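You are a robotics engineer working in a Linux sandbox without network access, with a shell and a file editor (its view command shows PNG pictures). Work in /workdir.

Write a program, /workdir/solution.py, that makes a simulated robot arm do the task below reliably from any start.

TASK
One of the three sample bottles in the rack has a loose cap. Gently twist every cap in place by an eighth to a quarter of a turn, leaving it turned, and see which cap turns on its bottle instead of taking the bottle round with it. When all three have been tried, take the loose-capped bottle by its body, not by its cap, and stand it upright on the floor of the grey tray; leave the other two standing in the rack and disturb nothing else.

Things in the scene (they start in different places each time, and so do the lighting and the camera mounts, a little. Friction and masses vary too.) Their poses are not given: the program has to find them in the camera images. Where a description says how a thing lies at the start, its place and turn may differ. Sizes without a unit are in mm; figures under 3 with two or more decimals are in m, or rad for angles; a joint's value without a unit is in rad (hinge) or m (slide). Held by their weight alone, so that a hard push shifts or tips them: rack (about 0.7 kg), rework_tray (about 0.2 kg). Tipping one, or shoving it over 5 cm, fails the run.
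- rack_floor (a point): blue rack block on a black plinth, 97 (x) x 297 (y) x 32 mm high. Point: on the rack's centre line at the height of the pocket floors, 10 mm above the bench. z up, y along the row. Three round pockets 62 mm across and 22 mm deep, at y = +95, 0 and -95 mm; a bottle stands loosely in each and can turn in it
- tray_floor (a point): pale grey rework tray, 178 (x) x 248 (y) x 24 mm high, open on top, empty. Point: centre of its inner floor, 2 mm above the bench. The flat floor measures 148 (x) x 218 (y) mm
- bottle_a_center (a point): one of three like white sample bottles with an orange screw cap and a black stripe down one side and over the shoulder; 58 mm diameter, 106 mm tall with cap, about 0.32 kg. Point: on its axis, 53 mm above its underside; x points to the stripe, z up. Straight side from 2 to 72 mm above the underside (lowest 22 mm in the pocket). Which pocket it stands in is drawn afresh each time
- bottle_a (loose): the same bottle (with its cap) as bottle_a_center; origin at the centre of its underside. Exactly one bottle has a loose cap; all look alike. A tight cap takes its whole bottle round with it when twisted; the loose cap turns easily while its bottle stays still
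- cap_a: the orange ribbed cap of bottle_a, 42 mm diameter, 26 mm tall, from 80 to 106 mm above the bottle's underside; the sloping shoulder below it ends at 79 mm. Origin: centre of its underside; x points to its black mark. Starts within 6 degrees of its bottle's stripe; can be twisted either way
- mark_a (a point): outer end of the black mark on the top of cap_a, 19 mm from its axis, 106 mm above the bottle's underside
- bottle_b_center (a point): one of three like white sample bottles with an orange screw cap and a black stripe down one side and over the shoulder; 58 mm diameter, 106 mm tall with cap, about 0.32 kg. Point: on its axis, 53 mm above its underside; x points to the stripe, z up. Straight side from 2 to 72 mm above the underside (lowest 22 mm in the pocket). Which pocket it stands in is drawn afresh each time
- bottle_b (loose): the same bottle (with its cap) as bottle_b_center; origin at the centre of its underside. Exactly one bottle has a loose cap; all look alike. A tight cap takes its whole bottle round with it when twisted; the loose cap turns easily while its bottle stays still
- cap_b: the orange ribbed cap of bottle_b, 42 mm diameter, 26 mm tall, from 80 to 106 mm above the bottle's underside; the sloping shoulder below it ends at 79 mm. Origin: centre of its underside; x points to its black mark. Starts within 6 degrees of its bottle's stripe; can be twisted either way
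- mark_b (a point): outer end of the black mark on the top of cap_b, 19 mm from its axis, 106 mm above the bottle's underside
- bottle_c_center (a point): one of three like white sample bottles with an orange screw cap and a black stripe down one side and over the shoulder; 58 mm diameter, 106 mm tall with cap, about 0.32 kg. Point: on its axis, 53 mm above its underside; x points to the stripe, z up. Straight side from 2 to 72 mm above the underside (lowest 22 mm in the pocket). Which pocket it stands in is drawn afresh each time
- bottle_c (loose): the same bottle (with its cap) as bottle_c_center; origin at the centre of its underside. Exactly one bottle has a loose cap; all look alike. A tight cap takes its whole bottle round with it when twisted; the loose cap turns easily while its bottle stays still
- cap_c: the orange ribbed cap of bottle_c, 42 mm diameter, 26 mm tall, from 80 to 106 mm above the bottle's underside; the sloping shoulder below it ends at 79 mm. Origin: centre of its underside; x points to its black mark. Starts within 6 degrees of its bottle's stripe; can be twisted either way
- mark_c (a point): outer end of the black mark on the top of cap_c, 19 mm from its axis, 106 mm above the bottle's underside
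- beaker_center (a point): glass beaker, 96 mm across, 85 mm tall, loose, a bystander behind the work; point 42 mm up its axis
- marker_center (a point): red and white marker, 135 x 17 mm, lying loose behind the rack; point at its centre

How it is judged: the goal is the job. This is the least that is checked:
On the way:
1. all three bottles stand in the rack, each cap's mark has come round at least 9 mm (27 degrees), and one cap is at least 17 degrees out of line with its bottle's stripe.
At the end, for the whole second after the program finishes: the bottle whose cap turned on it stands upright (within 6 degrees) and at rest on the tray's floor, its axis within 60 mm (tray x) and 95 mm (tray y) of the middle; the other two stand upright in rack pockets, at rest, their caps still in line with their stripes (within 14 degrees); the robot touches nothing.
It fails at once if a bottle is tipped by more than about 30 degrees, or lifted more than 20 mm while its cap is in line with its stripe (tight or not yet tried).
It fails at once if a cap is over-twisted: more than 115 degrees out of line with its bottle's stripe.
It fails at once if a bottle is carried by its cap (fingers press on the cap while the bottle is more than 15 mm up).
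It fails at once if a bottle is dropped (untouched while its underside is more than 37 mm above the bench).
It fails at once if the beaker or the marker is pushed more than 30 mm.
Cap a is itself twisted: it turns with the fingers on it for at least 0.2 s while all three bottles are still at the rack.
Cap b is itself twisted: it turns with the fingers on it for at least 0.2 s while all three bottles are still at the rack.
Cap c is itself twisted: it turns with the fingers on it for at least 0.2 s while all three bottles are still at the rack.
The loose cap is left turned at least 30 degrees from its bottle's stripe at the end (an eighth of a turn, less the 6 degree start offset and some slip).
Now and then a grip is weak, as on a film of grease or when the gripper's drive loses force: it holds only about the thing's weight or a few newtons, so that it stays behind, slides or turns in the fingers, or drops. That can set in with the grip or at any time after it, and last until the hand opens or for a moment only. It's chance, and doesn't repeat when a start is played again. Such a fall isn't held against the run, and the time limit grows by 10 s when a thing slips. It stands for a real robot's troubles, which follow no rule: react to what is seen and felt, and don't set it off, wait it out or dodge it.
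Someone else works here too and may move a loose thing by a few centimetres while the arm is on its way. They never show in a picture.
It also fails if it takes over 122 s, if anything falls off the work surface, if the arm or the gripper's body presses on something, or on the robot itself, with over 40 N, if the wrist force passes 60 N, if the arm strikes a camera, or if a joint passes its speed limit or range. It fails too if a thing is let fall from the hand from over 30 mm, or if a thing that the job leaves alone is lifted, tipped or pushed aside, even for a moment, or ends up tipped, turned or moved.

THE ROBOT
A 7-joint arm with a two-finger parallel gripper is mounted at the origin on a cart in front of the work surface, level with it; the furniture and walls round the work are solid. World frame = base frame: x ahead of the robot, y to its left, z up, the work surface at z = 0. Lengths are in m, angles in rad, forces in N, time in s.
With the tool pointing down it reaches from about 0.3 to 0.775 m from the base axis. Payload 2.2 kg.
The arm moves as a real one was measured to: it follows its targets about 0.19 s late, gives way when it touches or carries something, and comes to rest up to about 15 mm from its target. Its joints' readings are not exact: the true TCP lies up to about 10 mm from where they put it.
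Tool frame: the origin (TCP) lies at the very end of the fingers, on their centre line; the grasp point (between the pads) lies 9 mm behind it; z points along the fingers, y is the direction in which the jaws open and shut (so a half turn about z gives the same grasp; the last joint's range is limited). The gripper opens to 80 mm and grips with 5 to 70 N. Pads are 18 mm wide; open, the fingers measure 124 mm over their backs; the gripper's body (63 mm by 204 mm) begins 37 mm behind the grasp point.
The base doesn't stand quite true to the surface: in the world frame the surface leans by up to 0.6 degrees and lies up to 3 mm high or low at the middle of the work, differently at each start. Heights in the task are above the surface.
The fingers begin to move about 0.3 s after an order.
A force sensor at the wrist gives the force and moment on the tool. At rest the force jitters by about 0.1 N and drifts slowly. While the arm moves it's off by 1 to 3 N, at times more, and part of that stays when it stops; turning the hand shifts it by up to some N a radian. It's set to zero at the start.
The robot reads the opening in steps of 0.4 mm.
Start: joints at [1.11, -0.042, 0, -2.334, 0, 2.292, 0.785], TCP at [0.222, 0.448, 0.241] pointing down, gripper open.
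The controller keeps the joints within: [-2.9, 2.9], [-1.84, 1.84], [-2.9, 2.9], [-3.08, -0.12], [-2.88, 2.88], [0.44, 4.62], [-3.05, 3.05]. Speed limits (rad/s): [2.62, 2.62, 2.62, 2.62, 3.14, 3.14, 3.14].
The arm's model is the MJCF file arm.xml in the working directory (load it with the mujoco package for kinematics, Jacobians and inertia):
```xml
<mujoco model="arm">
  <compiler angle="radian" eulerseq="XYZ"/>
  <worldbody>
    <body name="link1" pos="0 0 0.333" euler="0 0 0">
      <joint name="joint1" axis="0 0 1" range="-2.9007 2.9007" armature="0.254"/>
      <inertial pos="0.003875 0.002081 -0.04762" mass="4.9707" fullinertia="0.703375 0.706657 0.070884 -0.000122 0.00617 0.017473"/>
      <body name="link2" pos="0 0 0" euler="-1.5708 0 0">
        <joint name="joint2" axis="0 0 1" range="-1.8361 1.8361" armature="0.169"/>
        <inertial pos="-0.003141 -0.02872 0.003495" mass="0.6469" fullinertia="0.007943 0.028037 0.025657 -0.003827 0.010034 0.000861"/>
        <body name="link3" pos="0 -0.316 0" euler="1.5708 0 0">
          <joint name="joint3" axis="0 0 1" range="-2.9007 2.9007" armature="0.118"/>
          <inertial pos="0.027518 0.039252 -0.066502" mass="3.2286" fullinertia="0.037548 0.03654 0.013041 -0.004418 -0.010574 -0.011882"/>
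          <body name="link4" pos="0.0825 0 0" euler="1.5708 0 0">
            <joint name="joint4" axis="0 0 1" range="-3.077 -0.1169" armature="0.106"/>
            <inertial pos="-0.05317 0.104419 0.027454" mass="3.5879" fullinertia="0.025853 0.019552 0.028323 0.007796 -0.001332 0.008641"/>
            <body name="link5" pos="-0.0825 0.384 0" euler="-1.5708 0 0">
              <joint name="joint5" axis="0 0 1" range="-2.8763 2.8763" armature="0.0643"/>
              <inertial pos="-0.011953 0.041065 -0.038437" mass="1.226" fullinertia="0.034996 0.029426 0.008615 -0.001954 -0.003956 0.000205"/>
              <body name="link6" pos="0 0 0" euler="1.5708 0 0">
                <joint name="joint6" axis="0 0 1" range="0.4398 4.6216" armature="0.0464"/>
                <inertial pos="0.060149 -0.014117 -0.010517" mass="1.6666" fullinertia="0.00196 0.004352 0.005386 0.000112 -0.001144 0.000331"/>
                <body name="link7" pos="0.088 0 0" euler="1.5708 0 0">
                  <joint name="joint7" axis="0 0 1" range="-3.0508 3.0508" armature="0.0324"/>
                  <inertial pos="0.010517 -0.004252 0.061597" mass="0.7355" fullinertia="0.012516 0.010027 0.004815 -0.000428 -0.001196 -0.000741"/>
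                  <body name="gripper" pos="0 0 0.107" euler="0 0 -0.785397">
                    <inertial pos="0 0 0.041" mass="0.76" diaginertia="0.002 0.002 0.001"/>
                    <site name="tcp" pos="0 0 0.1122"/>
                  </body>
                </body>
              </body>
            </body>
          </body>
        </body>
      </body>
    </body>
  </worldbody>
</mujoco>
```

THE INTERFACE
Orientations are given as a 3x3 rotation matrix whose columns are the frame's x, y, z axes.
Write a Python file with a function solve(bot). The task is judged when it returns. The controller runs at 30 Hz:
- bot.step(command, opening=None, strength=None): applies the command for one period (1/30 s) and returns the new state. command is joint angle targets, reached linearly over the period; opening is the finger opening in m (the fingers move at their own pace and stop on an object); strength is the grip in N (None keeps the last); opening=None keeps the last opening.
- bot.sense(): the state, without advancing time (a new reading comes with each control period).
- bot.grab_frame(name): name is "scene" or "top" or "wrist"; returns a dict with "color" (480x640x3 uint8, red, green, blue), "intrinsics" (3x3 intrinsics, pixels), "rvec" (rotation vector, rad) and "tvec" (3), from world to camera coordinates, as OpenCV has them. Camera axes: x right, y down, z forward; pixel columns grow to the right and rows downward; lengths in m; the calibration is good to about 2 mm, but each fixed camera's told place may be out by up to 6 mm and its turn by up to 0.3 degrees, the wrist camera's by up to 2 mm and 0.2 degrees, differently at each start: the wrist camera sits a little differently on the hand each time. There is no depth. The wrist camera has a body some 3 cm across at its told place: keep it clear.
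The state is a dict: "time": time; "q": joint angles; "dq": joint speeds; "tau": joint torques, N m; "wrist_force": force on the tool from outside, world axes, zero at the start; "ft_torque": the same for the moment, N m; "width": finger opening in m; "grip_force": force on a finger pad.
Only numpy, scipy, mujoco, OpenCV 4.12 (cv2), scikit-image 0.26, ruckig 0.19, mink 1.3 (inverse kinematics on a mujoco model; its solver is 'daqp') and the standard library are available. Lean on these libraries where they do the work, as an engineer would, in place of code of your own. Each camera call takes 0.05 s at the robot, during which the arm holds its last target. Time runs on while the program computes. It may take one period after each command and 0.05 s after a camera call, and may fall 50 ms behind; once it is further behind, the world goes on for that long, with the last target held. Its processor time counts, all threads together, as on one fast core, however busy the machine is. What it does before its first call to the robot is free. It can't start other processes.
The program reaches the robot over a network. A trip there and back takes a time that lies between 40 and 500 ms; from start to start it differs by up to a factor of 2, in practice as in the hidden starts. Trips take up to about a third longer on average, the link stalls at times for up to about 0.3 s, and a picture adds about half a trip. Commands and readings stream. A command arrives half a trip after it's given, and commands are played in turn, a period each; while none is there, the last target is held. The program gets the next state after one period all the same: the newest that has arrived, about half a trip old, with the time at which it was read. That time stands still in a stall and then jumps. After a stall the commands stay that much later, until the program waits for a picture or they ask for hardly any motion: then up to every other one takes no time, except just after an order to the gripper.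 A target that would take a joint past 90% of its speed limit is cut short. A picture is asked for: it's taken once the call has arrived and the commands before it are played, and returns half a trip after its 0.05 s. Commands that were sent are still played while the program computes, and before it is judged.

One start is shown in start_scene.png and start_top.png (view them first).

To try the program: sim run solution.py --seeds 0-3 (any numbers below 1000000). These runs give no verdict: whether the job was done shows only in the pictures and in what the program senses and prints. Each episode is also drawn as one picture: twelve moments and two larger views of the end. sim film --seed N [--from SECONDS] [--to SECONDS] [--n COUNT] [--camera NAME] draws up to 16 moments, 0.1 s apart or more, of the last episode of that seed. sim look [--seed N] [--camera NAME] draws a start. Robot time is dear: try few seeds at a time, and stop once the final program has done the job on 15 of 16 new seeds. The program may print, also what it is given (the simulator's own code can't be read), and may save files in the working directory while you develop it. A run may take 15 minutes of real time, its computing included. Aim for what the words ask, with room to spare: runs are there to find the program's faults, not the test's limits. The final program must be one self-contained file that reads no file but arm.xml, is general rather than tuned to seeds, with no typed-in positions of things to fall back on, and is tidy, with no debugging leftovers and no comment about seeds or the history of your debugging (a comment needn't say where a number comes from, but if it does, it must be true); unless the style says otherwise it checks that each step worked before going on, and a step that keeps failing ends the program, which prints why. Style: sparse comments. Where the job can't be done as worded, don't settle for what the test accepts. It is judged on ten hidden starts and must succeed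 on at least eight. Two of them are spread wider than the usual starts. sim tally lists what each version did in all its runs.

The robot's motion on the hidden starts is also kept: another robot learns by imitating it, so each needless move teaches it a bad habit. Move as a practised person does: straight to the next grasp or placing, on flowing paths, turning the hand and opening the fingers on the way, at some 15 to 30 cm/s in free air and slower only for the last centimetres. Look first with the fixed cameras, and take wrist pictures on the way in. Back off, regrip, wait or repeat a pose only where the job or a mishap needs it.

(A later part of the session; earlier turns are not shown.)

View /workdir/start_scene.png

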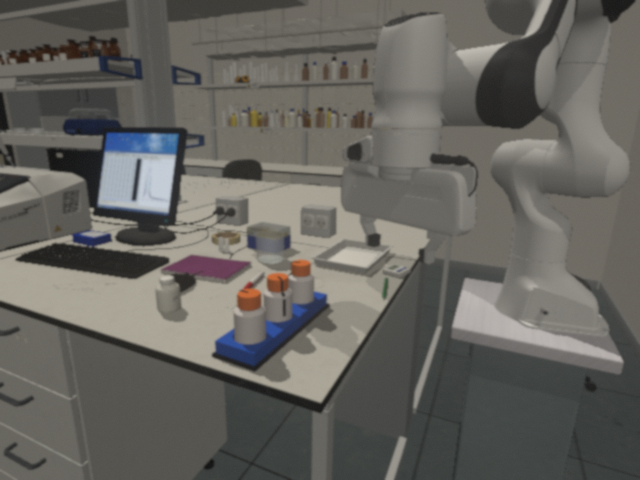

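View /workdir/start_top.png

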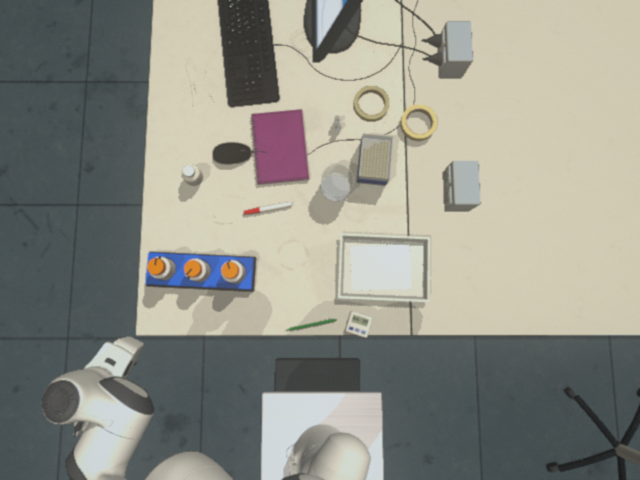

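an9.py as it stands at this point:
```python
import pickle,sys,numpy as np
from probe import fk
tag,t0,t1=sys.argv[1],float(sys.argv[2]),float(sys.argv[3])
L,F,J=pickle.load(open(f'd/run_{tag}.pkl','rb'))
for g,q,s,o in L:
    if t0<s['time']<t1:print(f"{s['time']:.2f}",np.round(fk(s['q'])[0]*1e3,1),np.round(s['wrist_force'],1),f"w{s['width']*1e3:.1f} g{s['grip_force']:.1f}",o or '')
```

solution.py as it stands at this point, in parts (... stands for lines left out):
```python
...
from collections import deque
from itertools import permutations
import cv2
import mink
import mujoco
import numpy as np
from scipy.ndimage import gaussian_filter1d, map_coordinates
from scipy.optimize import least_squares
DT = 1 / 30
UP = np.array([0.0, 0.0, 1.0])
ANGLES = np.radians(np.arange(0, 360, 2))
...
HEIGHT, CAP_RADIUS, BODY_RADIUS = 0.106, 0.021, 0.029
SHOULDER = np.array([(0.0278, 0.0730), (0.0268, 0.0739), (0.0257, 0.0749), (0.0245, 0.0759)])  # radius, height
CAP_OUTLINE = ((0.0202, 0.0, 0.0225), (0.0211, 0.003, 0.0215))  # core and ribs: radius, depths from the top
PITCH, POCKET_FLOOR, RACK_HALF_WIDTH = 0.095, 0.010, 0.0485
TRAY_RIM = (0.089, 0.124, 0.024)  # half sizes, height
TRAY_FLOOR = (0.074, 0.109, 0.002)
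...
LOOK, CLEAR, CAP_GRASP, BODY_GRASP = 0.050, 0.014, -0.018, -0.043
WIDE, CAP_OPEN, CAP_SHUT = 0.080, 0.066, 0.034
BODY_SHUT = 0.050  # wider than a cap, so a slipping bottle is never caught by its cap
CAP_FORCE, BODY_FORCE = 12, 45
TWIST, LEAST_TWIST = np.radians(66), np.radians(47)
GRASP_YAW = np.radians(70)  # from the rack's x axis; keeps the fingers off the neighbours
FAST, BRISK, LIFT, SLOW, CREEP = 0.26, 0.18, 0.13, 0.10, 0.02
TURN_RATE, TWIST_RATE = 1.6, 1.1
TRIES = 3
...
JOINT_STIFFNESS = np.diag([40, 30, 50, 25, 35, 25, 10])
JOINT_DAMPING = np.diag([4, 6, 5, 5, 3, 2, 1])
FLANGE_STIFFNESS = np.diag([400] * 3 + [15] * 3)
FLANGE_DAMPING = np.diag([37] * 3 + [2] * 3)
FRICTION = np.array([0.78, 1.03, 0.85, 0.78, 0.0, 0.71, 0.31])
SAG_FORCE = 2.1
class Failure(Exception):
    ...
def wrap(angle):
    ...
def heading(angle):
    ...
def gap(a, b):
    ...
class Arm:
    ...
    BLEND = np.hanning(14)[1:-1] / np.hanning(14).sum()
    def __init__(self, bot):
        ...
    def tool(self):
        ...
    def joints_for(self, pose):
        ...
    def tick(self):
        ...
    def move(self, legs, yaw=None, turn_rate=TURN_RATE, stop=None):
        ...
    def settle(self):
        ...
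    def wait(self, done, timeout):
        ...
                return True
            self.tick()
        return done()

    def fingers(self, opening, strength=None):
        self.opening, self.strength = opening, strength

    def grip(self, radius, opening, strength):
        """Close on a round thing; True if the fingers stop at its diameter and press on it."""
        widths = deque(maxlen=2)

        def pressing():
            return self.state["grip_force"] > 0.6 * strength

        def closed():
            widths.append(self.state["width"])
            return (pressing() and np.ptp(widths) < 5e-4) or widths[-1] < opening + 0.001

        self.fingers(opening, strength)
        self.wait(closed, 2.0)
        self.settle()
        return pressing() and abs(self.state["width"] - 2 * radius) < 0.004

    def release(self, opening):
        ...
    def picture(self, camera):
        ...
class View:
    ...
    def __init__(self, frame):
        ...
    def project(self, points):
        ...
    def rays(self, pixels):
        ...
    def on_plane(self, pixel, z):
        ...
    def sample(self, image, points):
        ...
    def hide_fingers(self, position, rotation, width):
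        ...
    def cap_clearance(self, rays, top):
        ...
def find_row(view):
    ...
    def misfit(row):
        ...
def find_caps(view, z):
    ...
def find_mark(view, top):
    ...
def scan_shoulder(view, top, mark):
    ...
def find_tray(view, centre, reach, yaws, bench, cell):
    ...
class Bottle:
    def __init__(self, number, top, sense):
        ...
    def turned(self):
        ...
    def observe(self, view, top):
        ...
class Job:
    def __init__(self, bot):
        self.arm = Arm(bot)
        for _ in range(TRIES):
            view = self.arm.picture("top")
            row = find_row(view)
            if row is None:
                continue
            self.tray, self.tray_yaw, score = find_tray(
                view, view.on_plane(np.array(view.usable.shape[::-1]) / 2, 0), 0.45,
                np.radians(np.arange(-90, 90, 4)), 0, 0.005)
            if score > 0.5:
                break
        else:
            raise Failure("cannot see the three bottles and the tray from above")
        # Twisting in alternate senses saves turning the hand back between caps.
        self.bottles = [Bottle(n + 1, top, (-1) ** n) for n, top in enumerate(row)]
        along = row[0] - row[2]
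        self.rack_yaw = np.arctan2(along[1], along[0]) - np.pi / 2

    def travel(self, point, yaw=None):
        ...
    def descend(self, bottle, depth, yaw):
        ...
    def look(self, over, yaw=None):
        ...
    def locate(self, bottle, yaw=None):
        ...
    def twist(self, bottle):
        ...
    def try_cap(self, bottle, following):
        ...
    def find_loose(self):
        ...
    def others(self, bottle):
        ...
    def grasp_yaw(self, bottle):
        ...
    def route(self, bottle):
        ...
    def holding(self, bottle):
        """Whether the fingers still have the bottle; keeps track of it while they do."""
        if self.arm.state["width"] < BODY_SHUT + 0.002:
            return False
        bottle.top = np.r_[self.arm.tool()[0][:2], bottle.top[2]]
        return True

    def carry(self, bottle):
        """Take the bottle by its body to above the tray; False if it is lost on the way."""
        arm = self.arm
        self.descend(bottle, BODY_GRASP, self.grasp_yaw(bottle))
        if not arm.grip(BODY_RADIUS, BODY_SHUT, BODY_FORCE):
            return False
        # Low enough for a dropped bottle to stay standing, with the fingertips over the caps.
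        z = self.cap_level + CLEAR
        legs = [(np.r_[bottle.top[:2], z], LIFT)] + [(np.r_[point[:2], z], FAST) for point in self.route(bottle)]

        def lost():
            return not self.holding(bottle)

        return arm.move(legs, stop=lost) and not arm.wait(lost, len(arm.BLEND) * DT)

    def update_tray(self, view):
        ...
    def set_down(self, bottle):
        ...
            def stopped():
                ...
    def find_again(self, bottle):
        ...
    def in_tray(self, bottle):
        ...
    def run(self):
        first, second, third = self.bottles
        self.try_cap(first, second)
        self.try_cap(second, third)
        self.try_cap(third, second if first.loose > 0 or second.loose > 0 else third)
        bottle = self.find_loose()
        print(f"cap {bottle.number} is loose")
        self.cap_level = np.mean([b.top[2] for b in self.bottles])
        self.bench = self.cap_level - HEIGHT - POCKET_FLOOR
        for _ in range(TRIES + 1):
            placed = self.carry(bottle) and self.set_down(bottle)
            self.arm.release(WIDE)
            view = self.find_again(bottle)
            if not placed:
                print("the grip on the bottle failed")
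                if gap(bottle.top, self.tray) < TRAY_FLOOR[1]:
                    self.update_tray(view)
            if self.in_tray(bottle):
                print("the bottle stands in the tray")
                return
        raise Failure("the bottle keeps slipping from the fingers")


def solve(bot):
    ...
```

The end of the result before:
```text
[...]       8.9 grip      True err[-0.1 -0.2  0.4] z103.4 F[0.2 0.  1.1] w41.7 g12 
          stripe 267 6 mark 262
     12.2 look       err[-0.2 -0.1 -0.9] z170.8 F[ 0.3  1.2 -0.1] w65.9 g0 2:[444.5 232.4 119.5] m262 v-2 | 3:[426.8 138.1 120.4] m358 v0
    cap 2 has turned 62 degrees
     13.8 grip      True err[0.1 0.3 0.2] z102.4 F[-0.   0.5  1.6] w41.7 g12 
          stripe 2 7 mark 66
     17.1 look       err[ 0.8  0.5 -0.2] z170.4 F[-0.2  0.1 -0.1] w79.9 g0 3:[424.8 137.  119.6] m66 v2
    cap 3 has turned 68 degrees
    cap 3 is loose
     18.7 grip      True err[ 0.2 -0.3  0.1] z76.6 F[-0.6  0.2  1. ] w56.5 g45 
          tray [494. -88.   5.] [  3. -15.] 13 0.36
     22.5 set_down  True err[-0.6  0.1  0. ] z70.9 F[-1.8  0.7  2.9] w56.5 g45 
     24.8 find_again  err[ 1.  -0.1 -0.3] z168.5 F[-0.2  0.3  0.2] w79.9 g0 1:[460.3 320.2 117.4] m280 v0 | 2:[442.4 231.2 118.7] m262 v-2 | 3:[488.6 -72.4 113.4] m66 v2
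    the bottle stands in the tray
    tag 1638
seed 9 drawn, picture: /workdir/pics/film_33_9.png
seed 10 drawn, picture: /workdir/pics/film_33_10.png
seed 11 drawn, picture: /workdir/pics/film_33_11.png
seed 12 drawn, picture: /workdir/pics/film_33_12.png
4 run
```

```bash
cd /workdir; sim film --seed 7 --from 23.8 --to 25.3 --n 16 --camera wrist; python an9.py 17773 17.7 18.6; python an9.py 4939 18.1 19.0
```

View /workdir/pics/part_2_7.png

```text
picture: /workdir/pics/part_2_7.png
17.71 [492.5 356.4  73.3] [-0.1 -0.2 -0.1] w70.6 g0.0 
17.73 [492.5 356.4  73.2] [-0.1 -0.2  0.1] w68.2 g0.0 
17.77 [492.5 356.4  73.1] [-0.3  0.1  0.1] w64.4 g0.0 
17.80 [492.5 356.4  73.1] [-0.2  0.   0.2] w61.6 g0.0 
17.84 [492.5 356.4  73.1] [ 0.8 -1.8 -0.2] w57.7 g8.9 
17.88 [492.5 356.5  73.1] [-0.2  0.   0. ] w56.9 g45.0 
17.91 [492.5 356.5  73.1] [ 0.  -0.   0.1] w56.9 g45.0 
17.94 [492.5 356.5  73.1] [-0.  -0.1 -0. ] w56.9 g45.0 
17.98 [492.5 356.5  73.1] [-0.  -0.  -0.1] w56.9 g45.0 
18.00 [492.5 356.5  73.1] [ 0.  -0.  -0.1] w56.9 g45.0 
18.04 [492.5 356.5  73.1] [-0.1 -0.2 -0.5] w56.9 g33.8 
18.07 [492.5 356.5  73.1] [-0.3 -0.4  0.3] w57.3 g21.8 
18.10 [492.5 356.5  73.1] [-0.5 -0.3  0.3] w57.3 g18.3 
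18.14 [492.5 356.5  73.1] [-0.4 -0.3  0.4] w57.3 g17.5 
18.18 [492.5 356.5  73.1] [-0.4 -0.3  0.4] w57.3 g17.4 
18.21 [492.5 356.5  73.1] [-0.4 -0.3  0.3] w57.3 g17.3 
18.24 [492.5 356.5  73.1] [-0.3 -0.4  0.3] w57.3 g17.3 
18.27 [492.5 356.5  73.2] [-0.2  0.1 -0.7] w57.3 g17.3 
18.30 [492.5 356.5  73.3] [-0.5 -0.2 -1.2] w57.3 g17.3 
18.33 [492.6 356.6  73.6] [-0.3 -0.  -1.3] w57.3 g17.3 
18.37 [492.6 356.6  74.5] [-0.2 -0.1 -1.7] w56.9 g17.3 
18.40 [492.7 356.6  75.9] [-0.2 -0.3 -2.1] w56.9 g17.3 
18.44 [492.7 356.6  78.5] [-0.  -0.9 -3.3] w56.5 g17.3 
18.47 [492.7 356.7  80.6] [-0.9 -1.9  3.6] w55.8 g17.0 
18.50 [493.1 357.   84.3] [ 0.  -0.  -1.1] w53.0 g0.0 
18.53 [493.4 357.2  88.5] [ 0.3 -0.7 -0.4] w51.5 g0.0 
18.57 [493.7 357.3  94. ] [-1.  -0.1  0.2] w50.7 g0.0 0.08
18.11 [434.3 192.1  78.3] [ 0.  -0.1  0. ] w65.9 g0.0 
18.13 [434.3 192.   78.2] [-0.2 -0.2 -0.1] w63.6 g0.0 
18.18 [434.3 192.   78.2] [ 1.8 -1.2  0.9] w59.3 g1.2 
18.21 [434.5 192.1  78.3] [ 2.  -1.1 -1.8] w56.9 g45.1 
18.24 [434.5 192.1  78.3] [ 1.1 -1.5 -0.2] w56.5 g45.0 
18.27 [434.5 192.1  78.3] [ 1.  -1.6 -0.2] w56.5 g45.0 
18.31 [434.5 192.1  78.3] [ 1.2 -1.7 -0.2] w56.5 g45.0 
18.33 [434.5 192.1  78.3] [ 1.1 -1.5 -0.3] w56.5 g45.0 
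18.38 [434.5 192.1  78.3] [ 1.  -1.5 -0.2] w56.5 g45.0 
18.41 [434.5 192.1  78.3] [ 1.6 -0.7 -0.6] w56.9 g25.3 
18.44 [434.6 192.1  78.3] [ 1.6 -0.8 -0.6] w56.9 g20.2 
18.48 [434.6 192.1  78.3] [ 1.6 -0.9 -0.5] w57.3 g19.1 
18.50 [434.6 192.1  78.3] [ 1.6 -0.8 -0.5] w57.3 g18.9 
18.52 [434.6 192.1  78.3] [ 1.6 -0.7 -0.4] w57.3 g18.8 
18.57 [434.6 192.1  78.3] [ 1.6 -0.8 -0.5] w57.3 g18.8 
18.61 [434.6 192.1  78.3] [ 1.6 -0.8 -0.4] w57.3 g18.8 
18.64 [434.6 192.1  78.3] [ 1.5 -0.8 -0.5] w57.3 g18.8 
18.68 [434.6 192.2  78.3] [ 1.7 -0.7 -0.9] w57.3 g18.8 
18.71 [434.7 192.2  78.5] [ 1.1 -0.7 -1.2] w56.9 g18.8 
18.74 [434.9 192.3  79.1] [ 1.3 -0.8 -2. ] w56.9 g18.8 
18.77 [435.1 192.4  80.1] [ 1.3 -0.7 -2.2] w56.9 g18.8 
18.81 [435.2 192.4  81.6] [ 1.4 -0.6 -1.9] w56.9 g18.8 
18.84 [435.2 192.4  83.7] [ 1.8 -0.1 -1.2] w56.5 g18.8 
18.88 [435.2 192.4  86.4] [-0.4 -0.9  6.7] w55.4 g19.9 
18.91 [435.7 192.7  90.2] [-0.5 -0.4  0.3] w52.7 g0.0 
18.94 [435.9 192.7  94.3] [-0.5  0.3  0.7] w51.5 g0.0 
18.98 [435.9 192.8  98.6] [-0.1 -0.1 -0.3] w50.7 g0.0 0.08
```

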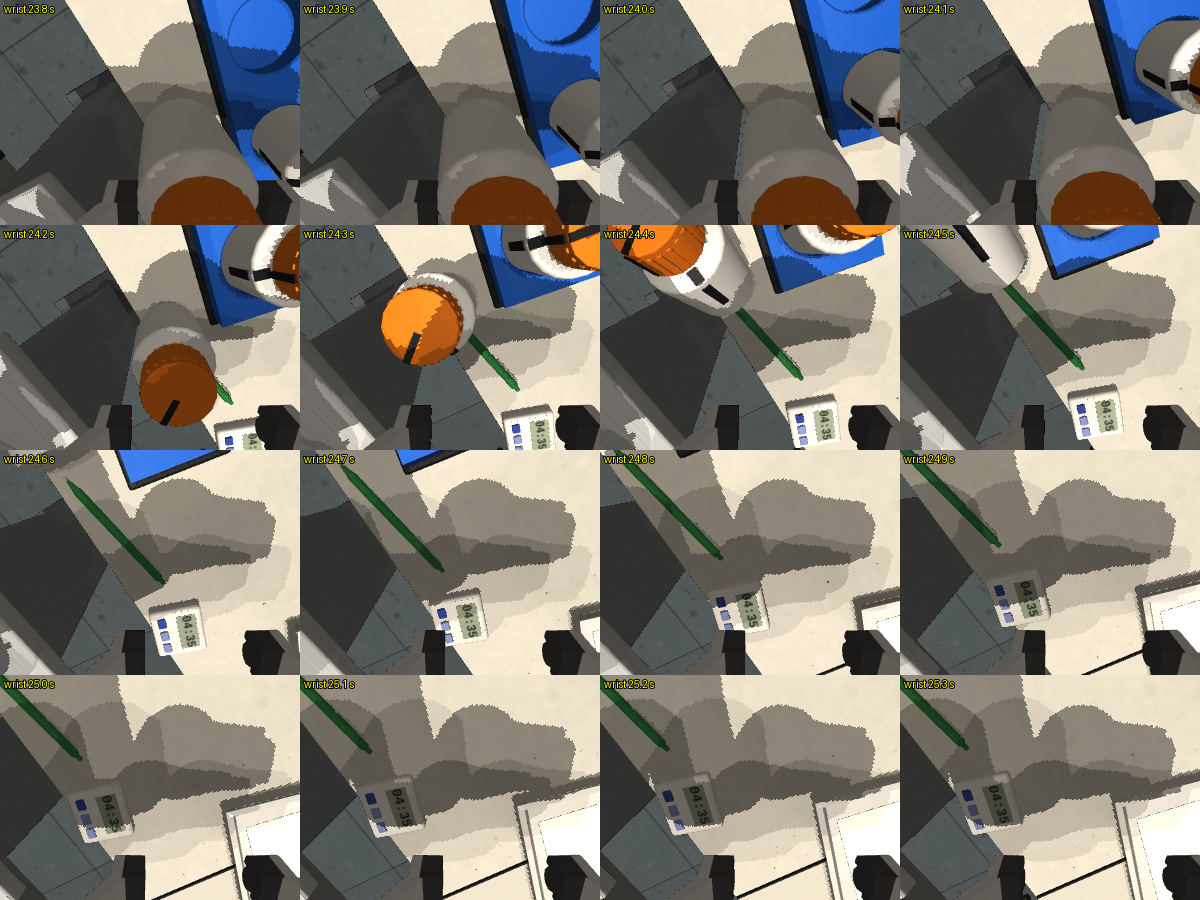

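```bash
cd /workdir; python - <<'E'
s=open('solution.py').read()
def rep(a,b):
    global s
    assert a in s,a
    s=s.replace(a,b)
rep('''    def carry(self, bottle):
        """Take the bottle by its body to above the tray; False if it is lost on the way."""
        arm = self.arm
        self.descend(bottle, BODY_GRASP, self.grasp_yaw(bottle))
        if not arm.grip(BODY_RADIUS, BODY_SHUT, BODY_FORCE):
            return False
''','''    def pick(self, bottle):
        """Grip the bottle's body and start the lift, regripping if the grip is felt to fade."""
        arm = self.arm
        grasp = bottle.top + BODY_GRASP * UP
        self.descend(bottle, BODY_GRASP, self.grasp_yaw(bottle))
        for _ in range(TRIES):
            if not arm.grip(BODY_RADIUS, BODY_SHUT, BODY_FORCE):
                return False
            if arm.move([(grasp + 0.025 * UP, SLOW)], stop=lambda: not arm.pressing(BODY_FORCE)):
                return True
            print("the grip faded: regripping")
            arm.fingers(WIDE)
            arm.move([(grasp, LIFT)])
            arm.release(WIDE)
        return False

    def carry(self, bottle):
        """Take the held bottle to above the tray; False if it is lost on the way."""
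        arm = self.arm
''')
rep('placed = self.carry(bottle) and','placed = self.pick(bottle) and self.carry(bottle) and')
rep('''        def pressing():
            return self.state["grip_force"] > 0.6 * strength

''','')
rep('(pressing() and','(self.pressing(strength) and')
rep('return pressing() and','return self.pressing(strength) and')
rep('''    def grip(self''','''    def pressing(self, strength):
        return self.state["grip_force"] > 0.6 * strength

    def grip(self''')
rep('''        self.rack_yaw = np.arctan2(along[1], along[0]) - np.pi / 2
''','''        self.rack_yaw = np.arctan2(along[1], along[0]) - np.pi / 2
        self.cap_level = self.bench = None
''')
open('solution.py','w').write(s)
E
cat solution.py; awk 'length>120' solution.py
```

```text
"""Twist three bottle caps, see which one is loose, and stand that bottle in the tray."""
from collections import deque
from itertools import permutations

import cv2
import mink
import mujoco
import numpy as np
from scipy.ndimage import gaussian_filter1d, map_coordinates
from scipy.optimize import least_squares

DT = 1 / 30
UP = np.array([0.0, 0.0, 1.0])
ANGLES = np.radians(np.arange(0, 360, 2))

# Bottle heights are measured from its underside.
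HEIGHT, CAP_RADIUS, BODY_RADIUS = 0.106, 0.021, 0.029
SHOULDER = np.array([(0.0278, 0.0730), (0.0268, 0.0739), (0.0257, 0.0749), (0.0245, 0.0759)])  # radius, height
CAP_OUTLINE = ((0.0202, 0.0, 0.0225), (0.0211, 0.003, 0.0215))  # core and ribs: radius, depths from the top
PITCH, POCKET_FLOOR, RACK_HALF_WIDTH = 0.095, 0.010, 0.0485
TRAY_RIM = (0.089, 0.124, 0.024)  # half sizes, height
TRAY_FLOOR = (0.074, 0.109, 0.002)

# Fingertip heights relative to the top of the cap. The palm is 46 mm above the tips.
LOOK, CLEAR, CAP_GRASP, BODY_GRASP = 0.050, 0.014, -0.018, -0.043
WIDE, CAP_OPEN, CAP_SHUT = 0.080, 0.066, 0.034
BODY_SHUT = 0.050  # wider than a cap, so a slipping bottle is never caught by its cap
CAP_FORCE, BODY_FORCE = 12, 45
TWIST, LEAST_TWIST = np.radians(66), np.radians(47)
GRASP_YAW = np.radians(70)  # from the rack's x axis; keeps the fingers off the neighbours
FAST, BRISK, LIFT, SLOW, CREEP = 0.26, 0.18, 0.13, 0.10, 0.02
TURN_RATE, TWIST_RATE = 1.6, 1.1
TRIES = 3

# The arm as a joint spring plus a spring at the flange, with friction, fitted to logged motion.
JOINT_STIFFNESS = np.diag([40, 30, 50, 25, 35, 25, 10])
JOINT_DAMPING = np.diag([4, 6, 5, 5, 3, 2, 1])
FLANGE_STIFFNESS = np.diag([400] * 3 + [15] * 3)
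FLANGE_DAMPING = np.diag([37] * 3 + [2] * 3)
FRICTION = np.array([0.78, 1.03, 0.85, 0.78, 0.0, 0.71, 0.31])
SAG_FORCE = 2.1


class Failure(Exception):
    pass


def wrap(angle):
    return (angle + np.pi) % (2 * np.pi) - np.pi


def heading(angle):
    return np.stack([np.cos(angle), np.sin(angle), np.zeros_like(angle)], axis=-1)


def gap(a, b):
    return np.linalg.norm((a - b)[:2])


class Arm:
    """Moves the downward-pointing tool along smoothed paths of (x, y, z, yaw)."""

    BLEND = np.hanning(14)[1:-1] / np.hanning(14).sum()

    def __init__(self, bot):
        self.model = mujoco.MjModel.from_xml_path("arm.xml")
        self.data = mujoco.MjData(self.model)
        self.config = mink.Configuration(self.model)
        self.tool_task = mink.FrameTask("tcp", "site", position_cost=1, orientation_cost=1)
        self.elbow_task = mink.PostureTask(self.model, cost=[0, 0, 0.1, 0, 0, 0, 0])
        self.elbow_task.set_target(np.zeros(7))
        self.bot = bot
        self.state = bot.sense()
        position, rotation = self.tool()
        self.goal = np.r_[position, np.arctan2(rotation[1, 0], rotation[0, 0])]
        self.recent = deque([self.goal] * len(self.BLEND), maxlen=len(self.BLEND))
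        self.config.update(np.array(self.state["q"]))
        self.joints = deque([self.joints_for(self.goal)] * 3, maxlen=3)
        self.sliding = np.zeros(7)
        self.opening = self.strength = None

    def tool(self):
        self.data.qpos[:] = self.state["q"]
        mujoco.mj_kinematics(self.model, self.data)
        site = self.data.site("tcp")
        return site.xpos.copy(), site.xmat.reshape(3, 3).copy()

    def joints_for(self, pose):
        rotation = mink.SO3.from_z_radians(pose[3]) @ mink.SO3.from_x_radians(np.pi)
        self.tool_task.set_target(mink.SE3.from_rotation_and_translation(rotation, pose[:3]))
        for _ in range(2):
            step = mink.solve_ik(self.config, [self.tool_task, self.elbow_task], 1, "daqp", 1e-8)
            self.config.integrate_inplace(step, 1)
        return self.config.q.copy()

    def tick(self):
        """One period towards the goal, with the target offset to cancel lag, friction and sag."""
        self.recent.append(self.goal)
        self.joints.append(self.joints_for(self.BLEND @ np.array(self.recent)))
        before, q, after = self.joints
        dq, ddq = (after - before) / (2 * DT), (after - 2 * q + before) / DT ** 2
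        self.sliding = np.clip(0.93 * self.sliding + np.clip((after - q) / 4e-4, -0.5, 0.5), -1, 1)
        data, jac, inertial = self.data, np.zeros((6, 7)), np.zeros(7)
        data.qpos[:] = q
        mujoco.mj_forward(self.model, data)
        mujoco.mj_jacBody(self.model, data, jac[:3], jac[3:], self.model.body("gripper").id)
        mujoco.mj_mulM(self.model, data, inertial, ddq)
        torque = (inertial + (JOINT_DAMPING + jac.T @ FLANGE_DAMPING @ jac) @ dq
                  + FRICTION * self.sliding + SAG_FORCE * jac[2])
        offset = np.linalg.solve(JOINT_STIFFNESS + jac.T @ FLANGE_STIFFNESS @ jac, torque)
        self.state = self.bot.step(q + offset, self.opening, self.strength)
        self.opening = self.strength = None

    def move(self, legs, yaw=None, turn_rate=TURN_RATE, stop=None):
        """Run through (point, speed) legs, turning on the first; False if stop() cut it short.

        The move is still being blended out on return: follow it with another, or with settle().
        """
        poses, times = [self.goal], [0.0]
        for point, speed in legs:
            poses.append(np.r_[point, self.goal[3] if yaw is None else yaw])
            change = poses[-1] - poses[-2]
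            times.append(times[-1] + max(np.linalg.norm(change[:3]) / speed,
                                         abs(change[3]) / turn_rate, 1e-6))
        columns = np.transpose(poses)
        for t in np.linspace(0, times[-1], int(np.ceil(times[-1] / DT)) + 1)[1:]:
            if stop and stop():
                return False
            self.goal = np.array([np.interp(t, times, column) for column in columns])
            self.tick()
        return True

    def settle(self):
        while np.ptp(self.recent, axis=0).max() > 1e-9 or np.ptp(self.joints, axis=0).max() > 1e-4:
            self.tick()

    def wait(self, done, timeout):
        for _ in range(round(timeout / DT)):
            if done():
                return True
            self.tick()
        return done()

    def fingers(self, opening, strength=None):
        self.opening, self.strength = opening, strength

    def pressing(self, strength):
        return self.state["grip_force"] > 0.6 * strength

    def grip(self, radius, opening, strength):
        """Close on a round thing; True if the fingers stop at its diameter and press on it."""
        widths = deque(maxlen=2)

        def closed():
            widths.append(self.state["width"])
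            return (self.pressing(strength) and np.ptp(widths) < 5e-4) or widths[-1] < opening + 0.001

        self.fingers(opening, strength)
        self.wait(closed, 2.0)
        self.settle()
        return self.pressing(strength) and abs(self.state["width"] - 2 * radius) < 0.004

    def release(self, opening):
        free = min(self.state["width"] + 0.003, opening - 0.002)
        self.fingers(opening)
        self.tick()
        if not self.wait(lambda: self.state["width"] > free, 3.0):
            raise Failure("the fingers do not open")

    def picture(self, camera):
        self.settle()
        view = View(self.bot.grab_frame(camera))
        self.state = self.bot.sense()
        if camera == "wrist":
            view.hide_fingers(*self.tool(), self.state["width"])
        return view


class View:
    """A calibrated picture."""

    def __init__(self, frame):
        self.rgb = frame["color"].astype(np.float32)
        rotation = cv2.Rodrigues(np.array(frame["rvec"], float))[0]
        self.matrix = np.array(frame["intrinsics"]) @ np.c_[rotation, np.ravel(frame["tvec"])]
        self.eye = -rotation.T @ np.ravel(frame["tvec"])
        red, green, blue = cv2.split(self.rgb)
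        self.orange = ((red - blue > 0.38 * (red + blue)) & (red - blue > 30)
                       & (green > 0.2 * red) & (green < 0.85 * red)).astype(np.uint8)
        self.shaded_orange = np.percentile(red[self.orange > 0], 10) if self.orange.any() else 0
        self.usable = np.zeros_like(self.orange)
        self.usable[3:-3, 3:-3] = 1

    def project(self, points):
        pixels = points @ self.matrix[:, :3].T + self.matrix[:, 3]
        return pixels[..., :2] / pixels[..., 2:]

    def rays(self, pixels):
        """Horizontal run of each pixel's ray per unit of height."""
        rays = np.c_[pixels, np.ones(len(pixels))] @ np.linalg.inv(self.matrix[:, :3]).T
        return rays / rays[:, 2:]

    def on_plane(self, pixel, z):
        return self.eye + self.rays([pixel])[0] * (z - self.eye[2])

    def sample(self, image, points):
        return map_coordinates(image, np.moveaxis(self.project(points), -1, 0)[::-1], order=0)

    def hide_fingers(self, position, rotation, width):
        for side in (-1, 1):
            corners = [(x, side * (width / 2 + y), z) for x in (-0.010, 0.010)
                       for y, z in ((-0.002, 0), (0.018, 0), (-0.002, -0.04), (0.04, -0.04))]
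            pixels = self.project(position + np.array(corners) @ rotation.T)
            cv2.fillConvexPoly(self.usable, cv2.convexHull(pixels.astype(np.int32)), 0)

    def cap_clearance(self, rays, top):
        """How far each ray passes outside the cap."""
        clearances = []
        for radius, upper, lower in CAP_OUTLINE:
            start = (self.eye + rays * (top[2] - upper - self.eye[2]) - top)[..., :2]
            run = rays[..., :2] * (upper - lower)
            along = np.clip(-(start * run).sum(-1) / np.maximum((run * run).sum(-1), 1e-12), 0, 1)
            clearances.append(np.linalg.norm(start + run * along[..., None], axis=-1) - radius)
        return np.minimum(*clearances)


def find_row(view):
    """Tops of the three caps in an overhead view, from the robot's left to its right."""
    mask = cv2.morphologyEx(view.orange, cv2.MORPH_CLOSE, np.ones((3, 3)))
    _, _, stats, centres = cv2.connectedComponentsWithStats(mask)
    z = POCKET_FLOOR + HEIGHT
    expected = np.pi * np.sum((view.project(z * UP + [CAP_RADIUS, 0, 0]) - view.project(z * UP)) ** 2)
    caps = [view.on_plane(centre, z) for centre, area in zip(centres[1:], stats[1:, 4])
            if 0.3 < area / expected < 2]

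    def misfit(row):
        return abs(gap(row[0], row[2]) - 2 * PITCH) + gap(row[1], (row[0] + row[2]) / 2)

    rows = [row for row in permutations(caps, 3) if row[0][1] > row[2][1] and misfit(row) < 0.025]
    return min(rows, key=misfit, default=None)


def find_caps(view, z):
    """Top centres of the upright caps in a wrist view, fitted to their outlines."""
    caps = []
    for contour in cv2.findContours(view.orange, cv2.RETR_EXTERNAL, cv2.CHAIN_APPROX_NONE)[0]:
        if cv2.contourArea(contour) < 2000:
            continue
        hull = cv2.polylines(np.zeros_like(view.orange), [cv2.convexHull(contour)], True, 1, 5)
        pixels = contour[:, 0]
        pixels = pixels[(hull & view.usable)[pixels[:, 1], pixels[:, 0]] > 0]
        if len(pixels) < 100:
            continue
        rays = view.rays(pixels)
        fit = least_squares(lambda top: view.cap_clearance(rays, top), view.on_plane(pixels.mean(0), z),
                            loss="soft_l1", f_scale=3e-4, x_scale=1e-3, max_nfev=40)
        good = abs(fit.fun) < 0.001
        spokes = pixels[good] - view.project(fit.x - 0.01 * UP)
        sectors = np.unique(np.degrees(np.arctan2(*spokes.T)) // 15)
        if len(sectors) >= 15 and good.mean() > 0.85:
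            caps.append(fit.x)
    return caps


def find_mark(view, top):
    """Direction of the black mark on top of a cap, or None."""
    points = top + np.linspace(0.006, 0.017, 12)[:, None, None] * heading(ANGLES)
    red = view.sample(view.rgb[..., 0], points)
    black = (red < 0.75 * view.shaded_orange) & (view.sample(view.usable, points) > 0)
    black = gaussian_filter1d(black.mean(0), 3, mode="wrap")
    return ANGLES[black.argmax()] if black.max() > 0.45 else None


def scan_shoulder(view, top, mark):
    """For each of ANGLES, whether the shoulder is seen to be black, and whether white."""
    radius, height = SHOULDER.T[..., None, None]
    points = top + radius * heading(ANGLES) + (height - HEIGHT) * UP
    sight = view.eye - points
    colour = np.array([view.sample(view.rgb[..., c], points) for c in range(3)])
    seen = ((view.cap_clearance(sight / sight[..., 2:], top) > 0.0015) & (view.sample(view.usable, points) > 0)
            & (np.ptp(colour, axis=0) < 0.35 * colour.max(0) + 10))
    ink = np.median(view.sample(view.rgb.mean(-1), top + np.linspace(0.004, 0.014, 11)[:, None] * heading(mark)))
    dark = colour.mean(0) < ink + 0.4 * (view.shaded_orange - ink)
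    black, white = (seen & dark).sum(0), (seen & ~dark).sum(0)
    return black > white, (white > 0) & (black == 0)


def find_tray(view, centre, reach, yaws, bench, cell):
    """Best match of the rim's and floor's outlines within reach of centre: (point, yaw, score)."""
    shade = cv2.GaussianBlur(np.log(view.rgb.mean(-1) + 10), (0, 0), 0.8)
    span = int(reach / cell)
    half = span + int(TRAY_RIM[1] / cell) + 3
    size, window = (2 * half + 1,) * 2, slice(half - span, half + span + 1)
    best = (None, None, 0.0)
    for yaw in yaws:
        axes = cell * np.c_[heading(yaw), heading(yaw + np.pi / 2)]
        sides = np.zeros((4, 2 * span + 1, 2 * span + 1))
        for *halves, z in (TRAY_RIM, TRAY_FLOOR):
            corner = np.r_[centre[:2], bench + z] - axes @ [half, half]
            warp = view.matrix @ np.vstack([np.c_[axes, corner], [0, 0, 1]])
            flat, usable = (cv2.warpPerspective(image, warp, size, flags=cv2.WARP_INVERSE_MAP | cv2.INTER_LINEAR,
                                                borderMode=border)
                            for image, border in ((shade, cv2.BORDER_REPLICATE), (view.usable, cv2.BORDER_CONSTANT)))
            slopes = [abs(cv2.Sobel(flat, cv2.CV_32F, 1 - k, k)) / 8 for k in (0, 1)]
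            for k in (0, 1):
                edge = np.clip((slopes[k] - 2 * slopes[1 - k]) / 0.03, 0, 1) * usable
                length = 2 * int(halves[1 - k] / cell) + 1
                edge = cv2.blur(edge, (length, 1) if k else (1, length))
                for j, sign in enumerate((-1, 1)):
                    sides[2 * k + j] += np.roll(edge, sign * round(halves[k] / cell), 1 - k)[window, window] / 2
        score = np.sqrt(np.maximum(sides, 0)).mean(0) ** 2
        row, column = np.unravel_index(score.argmax(), score.shape)
        if score.max() > best[2]:
            best = (np.r_[centre[:2], bench + TRAY_FLOOR[2]] + axes @ [column - span, row - span], yaw, score.max())
    return best


class Bottle:
    def __init__(self, number, top, sense):
        self.number, self.top, self.sense = number, top, sense
        self.in_view = self.tried = False
        self.first_mark = self.mark = None
        self.loose = 0  # sightings for, less sightings against

    @property
    def turned(self):
        return self.sense * wrap(self.mark - self.first_mark)

    def observe(self, view, top):
        """Take in one sighting of the cap; False if its mark cannot be made out."""
        mark = find_mark(view, top)
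        if mark is None:
            return False
        self.in_view, self.top, self.mark = True, top, mark
        if not self.tried:
            self.first_mark = mark
        elif self.turned > LEAST_TWIST:
            black, white = scan_shoulder(view, top, mark)
            for angle, vote in ((self.first_mark, 1), (mark, -1)):
                off = abs(np.degrees(wrap(ANGLES - angle)))
                if black[off < 15].sum() >= 3:
                    self.loose += vote
                elif white[off < 9].all():
                    self.loose -= vote
        return True


class Job:
    def __init__(self, bot):
        self.arm = Arm(bot)
        for _ in range(TRIES):
            view = self.arm.picture("top")
            row = find_row(view)
            if row is None:
                continue
            self.tray, self.tray_yaw, score = find_tray(
                view, view.on_plane(np.array(view.usable.shape[::-1]) / 2, 0), 0.45,
                np.radians(np.arange(-90, 90, 4)), 0, 0.005)
            if score > 0.5:
                break
        else:
            raise Failure("cannot see the three bottles and the tray from above")
        # Twisting in alternate senses saves turning the hand back between caps.
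        self.bottles = [Bottle(n + 1, top, (-1) ** n) for n, top in enumerate(row)]
        along = row[0] - row[2]
        self.rack_yaw = np.arctan2(along[1], along[0]) - np.pi / 2
        self.cap_level = self.bench = None

    def travel(self, point, yaw=None):
        """Go to a point over the caps, rising clear of them first."""
        here = self.arm.goal[:3]
        safe = max(bottle.top[2] for bottle in self.bottles) + CLEAR
        if here[2] < safe:
            self.arm.move([(np.r_[here[:2], safe], BRISK)])
        self.arm.move([(point, FAST)], yaw)

    def descend(self, bottle, depth, yaw):
        heights = ((0.022, BRISK), (depth + 0.02, BRISK), (depth, SLOW))
        self.arm.move([(bottle.top + height * UP, speed) for height, speed in heights], yaw)

    def look(self, over, yaw=None):
        """Take a wrist picture from above a cap-top point and update the bottles from it."""
        self.travel(over + LOOK * UP, yaw)
        view = self.arm.picture("wrist")
        shifts = []
        for bottle in self.bottles:
            bottle.in_view = False
        for top in find_caps(view, self.bottles[1].top[2]):
            bottle = min(self.bottles, key=lambda b: gap(b.top, top))
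            if gap(bottle.top, top) < 0.7 * PITCH and abs(top[2] - bottle.top[2]) < 0.025:
                shift = top - bottle.top
                if bottle.observe(view, top):
                    shifts.append(shift)
        for bottle in self.bottles:
            if shifts and not bottle.in_view:
                bottle.top = bottle.top + np.mean(shifts, axis=0)

    def locate(self, bottle, yaw=None):
        """Make sure that the latest picture shows this bottle."""
        for attempt in range(TRIES):
            if not bottle.in_view:
                self.look(bottle.top + 0.04 * attempt * UP, yaw)
        if not bottle.in_view:
            raise Failure(f"cannot see the cap of bottle {bottle.number}")

    def twist(self, bottle):
        arm = self.arm
        yaw = self.rack_yaw + GRASP_YAW - (TWIST if bottle.sense > 0 else 0)
        arm.fingers(CAP_OPEN)
        self.locate(bottle, yaw)
        self.descend(bottle, CAP_GRASP, yaw)
        if arm.grip(CAP_RADIUS, CAP_SHUT, CAP_FORCE):
            bottle.tried = True
            arm.move([(arm.goal[:3], SLOW)], yaw + bottle.sense * (TWIST - bottle.turned), TWIST_RATE)
        arm.release(WIDE if bottle is self.bottles[-1] else CAP_OPEN)

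    def try_cap(self, bottle, following):
        """Twist a cap; one picture on the way to the following bottle checks it and finds that one."""
        for _ in range(TRIES):
            self.twist(bottle)
            self.look((bottle.top + following.top) / 2)
            self.locate(bottle)
            print(f"cap {bottle.number} has turned {np.degrees(bottle.turned):.0f} degrees")
            if bottle.turned > LEAST_TWIST:
                return
        raise Failure(f"cap {bottle.number} does not turn")

    def find_loose(self):
        for _ in range(TRIES + 2):
            suspects = [b for b in self.bottles if b.loose > 0] or [b for b in self.bottles if b.loose == 0]
            bottle = min(suspects or self.bottles, key=lambda b: gap(b.top, self.arm.goal[:3]))
            if len(suspects) != 1:
                # The stripe is hidden behind the cap: bring the camera round to its side.
                middle = self.rack_yaw + np.radians(50)
                facing = bottle.first_mark + bottle.sense * bottle.turned / 2
                self.look(bottle.top, middle + np.clip(wrap(facing - middle), -1.5, 1.5))
            elif bottle.in_view:
                return bottle
            else:
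                self.locate(bottle, self.grasp_yaw(bottle))
        raise Failure("cannot tell which cap is loose")

    def others(self, bottle):
        return [other for other in self.bottles if other is not bottle]

    def grasp_yaw(self, bottle):
        """Jaws across the row, or along it for a bottle that has come to stand beside it."""
        offset = min((bottle.top - other.top for other in self.others(bottle)), key=np.linalg.norm)
        if abs(offset @ heading(self.rack_yaw)) > 0.045 and np.linalg.norm(offset) < 0.15:
            return self.rack_yaw
        return np.clip(self.arm.goal[3], self.rack_yaw + GRASP_YAW, self.rack_yaw + np.pi - GRASP_YAW)

    def route(self, bottle):
        """Straight to the tray, or beside the rack if another bottle is in the way."""
        others = self.others(bottle)
        line = np.linspace(bottle.top, self.tray, 50)
        if min(gap(point, other.top) for point in line for other in others) > 2 * BODY_RADIUS + 0.022:
            return [self.tray]
        across, along = heading(self.rack_yaw), heading(self.rack_yaw - np.pi / 2)
        along *= np.sign((self.tray - bottle.top) @ along)
        last = max((other.top for other in others), key=lambda top: top @ along)
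        side = 1 if (bottle.top - last) @ across > 0.04 else -1
        # Leave the rack squarely: a bottle that slips over its edge would topple.
        beside = last + side * (RACK_HALF_WIDTH + BODY_RADIUS + 0.012) * across
        return [beside + ((bottle.top - last) @ along + 0.02) * along, beside + 0.06 * along, self.tray]

    def holding(self, bottle):
        """Whether the fingers still have the bottle; keeps track of it while they do."""
        if self.arm.state["width"] < BODY_SHUT + 0.002:
            return False
        bottle.top = np.r_[self.arm.tool()[0][:2], bottle.top[2]]
        return True

    def pick(self, bottle):
        """Grip the bottle's body and start the lift, regripping if the grip is felt to fade."""
        arm = self.arm
        grasp = bottle.top + BODY_GRASP * UP
        self.descend(bottle, BODY_GRASP, self.grasp_yaw(bottle))
        for _ in range(TRIES):
            if not arm.grip(BODY_RADIUS, BODY_SHUT, BODY_FORCE):
                return False
            if arm.move([(grasp + 0.025 * UP, SLOW)], stop=lambda: not arm.pressing(BODY_FORCE)):
                return True
            print("the grip faded: regripping")
            arm.fingers(WIDE)
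            arm.move([(grasp, LIFT)])
            arm.release(WIDE)
        return False

    def carry(self, bottle):
        """Take the held bottle to above the tray; False if it is lost on the way."""
        arm = self.arm
        # Low enough for a dropped bottle to stay standing, with the fingertips over the caps.
        z = self.cap_level + CLEAR
        legs = [(np.r_[bottle.top[:2], z], LIFT)] + [(np.r_[point[:2], z], FAST) for point in self.route(bottle)]

        def lost():
            return not self.holding(bottle)

        return arm.move(legs, stop=lost) and not arm.wait(lost, len(arm.BLEND) * DT)

    def update_tray(self, view):
        """Follow the tray if it has been moved: across only, as its ends are hidden and far off."""
        yaws = self.tray_yaw + np.radians(np.arange(-15, 16, 3))
        centre, yaw, score = find_tray(view, self.tray, 0.06, yaws, self.bench, 0.003)
        if score > 0.18:
            self.tray = self.tray + (centre - self.tray) @ heading(yaw) * heading(yaw)
            self.tray_yaw = yaw

    def set_down(self, bottle):
        """Lower the bottle until the tray's floor takes its weight; False if it is lost first."""
        arm = self.arm
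        for _ in range(TRIES):
            self.update_tray(arm.picture("wrist"))
            rest = np.r_[self.tray[:2], self.bench + TRAY_FLOOR[2] + HEIGHT + BODY_GRASP]
            hanging, forces = arm.state["wrist_force"][2], deque(maxlen=3)

            def stopped():
                forces.append(arm.state["wrist_force"][2] - hanging)
                return not self.holding(bottle) or min(forces) > 4.5

            legs = [(rest + 0.035 * UP, BRISK), (rest + 0.010 * UP, SLOW), (rest - 0.020 * UP, CREEP)]
            if arm.move(legs, stop=stopped):
                arm.wait(stopped, 0.8)
            if not self.holding(bottle):
                return False
            z = arm.tool()[0][2]
            if z < rest[2] + 0.016:
                arm.goal = np.r_[arm.goal[:2], z, arm.goal[3]]
                return True
            self.travel(np.r_[self.tray[:2], self.cap_level + CLEAR])
        raise Failure("something keeps the bottle off the tray's floor")

    def find_again(self, bottle):
        """Rise and look for the bottle where the hand last had it; returns the picture."""
        for extra in (0, 0.09):
            self.travel(np.r_[bottle.top[:2], self.cap_level + LOOK + extra])
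            view = self.arm.picture("wrist")
            tops = [top for top in find_caps(view, self.cap_level) if top[2] > self.bench + HEIGHT - 0.015
                    and all(gap(top, other.top) > 0.045 for other in self.others(bottle))]
            if tops:
                bottle.top = min(tops, key=lambda top: gap(top, bottle.top))
                return view
        raise Failure("the bottle is not standing where the hand last had it")

    def in_tray(self, bottle):
        offset = bottle.top - self.tray
        return (abs(offset @ heading(self.tray_yaw)) < TRAY_FLOOR[0] - BODY_RADIUS - 0.005
                and abs(offset @ heading(self.tray_yaw + np.pi / 2)) < TRAY_FLOOR[1] - BODY_RADIUS - 0.025)

    def run(self):
        first, second, third = self.bottles
        self.try_cap(first, second)
        self.try_cap(second, third)
        self.try_cap(third, second if first.loose > 0 or second.loose > 0 else third)
        bottle = self.find_loose()
        print(f"cap {bottle.number} is loose")
        self.cap_level = np.mean([b.top[2] for b in self.bottles])
        self.bench = self.cap_level - HEIGHT - POCKET_FLOOR
        for _ in range(TRIES + 1):
            placed = self.pick(bottle) and self.carry(bottle) and self.set_down(bottle)
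            self.arm.release(WIDE)
            view = self.find_again(bottle)
            if not placed:
                print("the grip on the bottle failed")
                if gap(bottle.top, self.tray) < TRAY_FLOOR[1]:
                    self.update_tray(view)
            if self.in_tray(bottle):
                print("the bottle stands in the tray")
                return
        raise Failure("the bottle keeps slipping from the fingers")


def solve(bot):
    cv2.setNumThreads(1)
    try:
        Job(bot).run()
    except Failure as failure:
        print("stopped:", failure)
```

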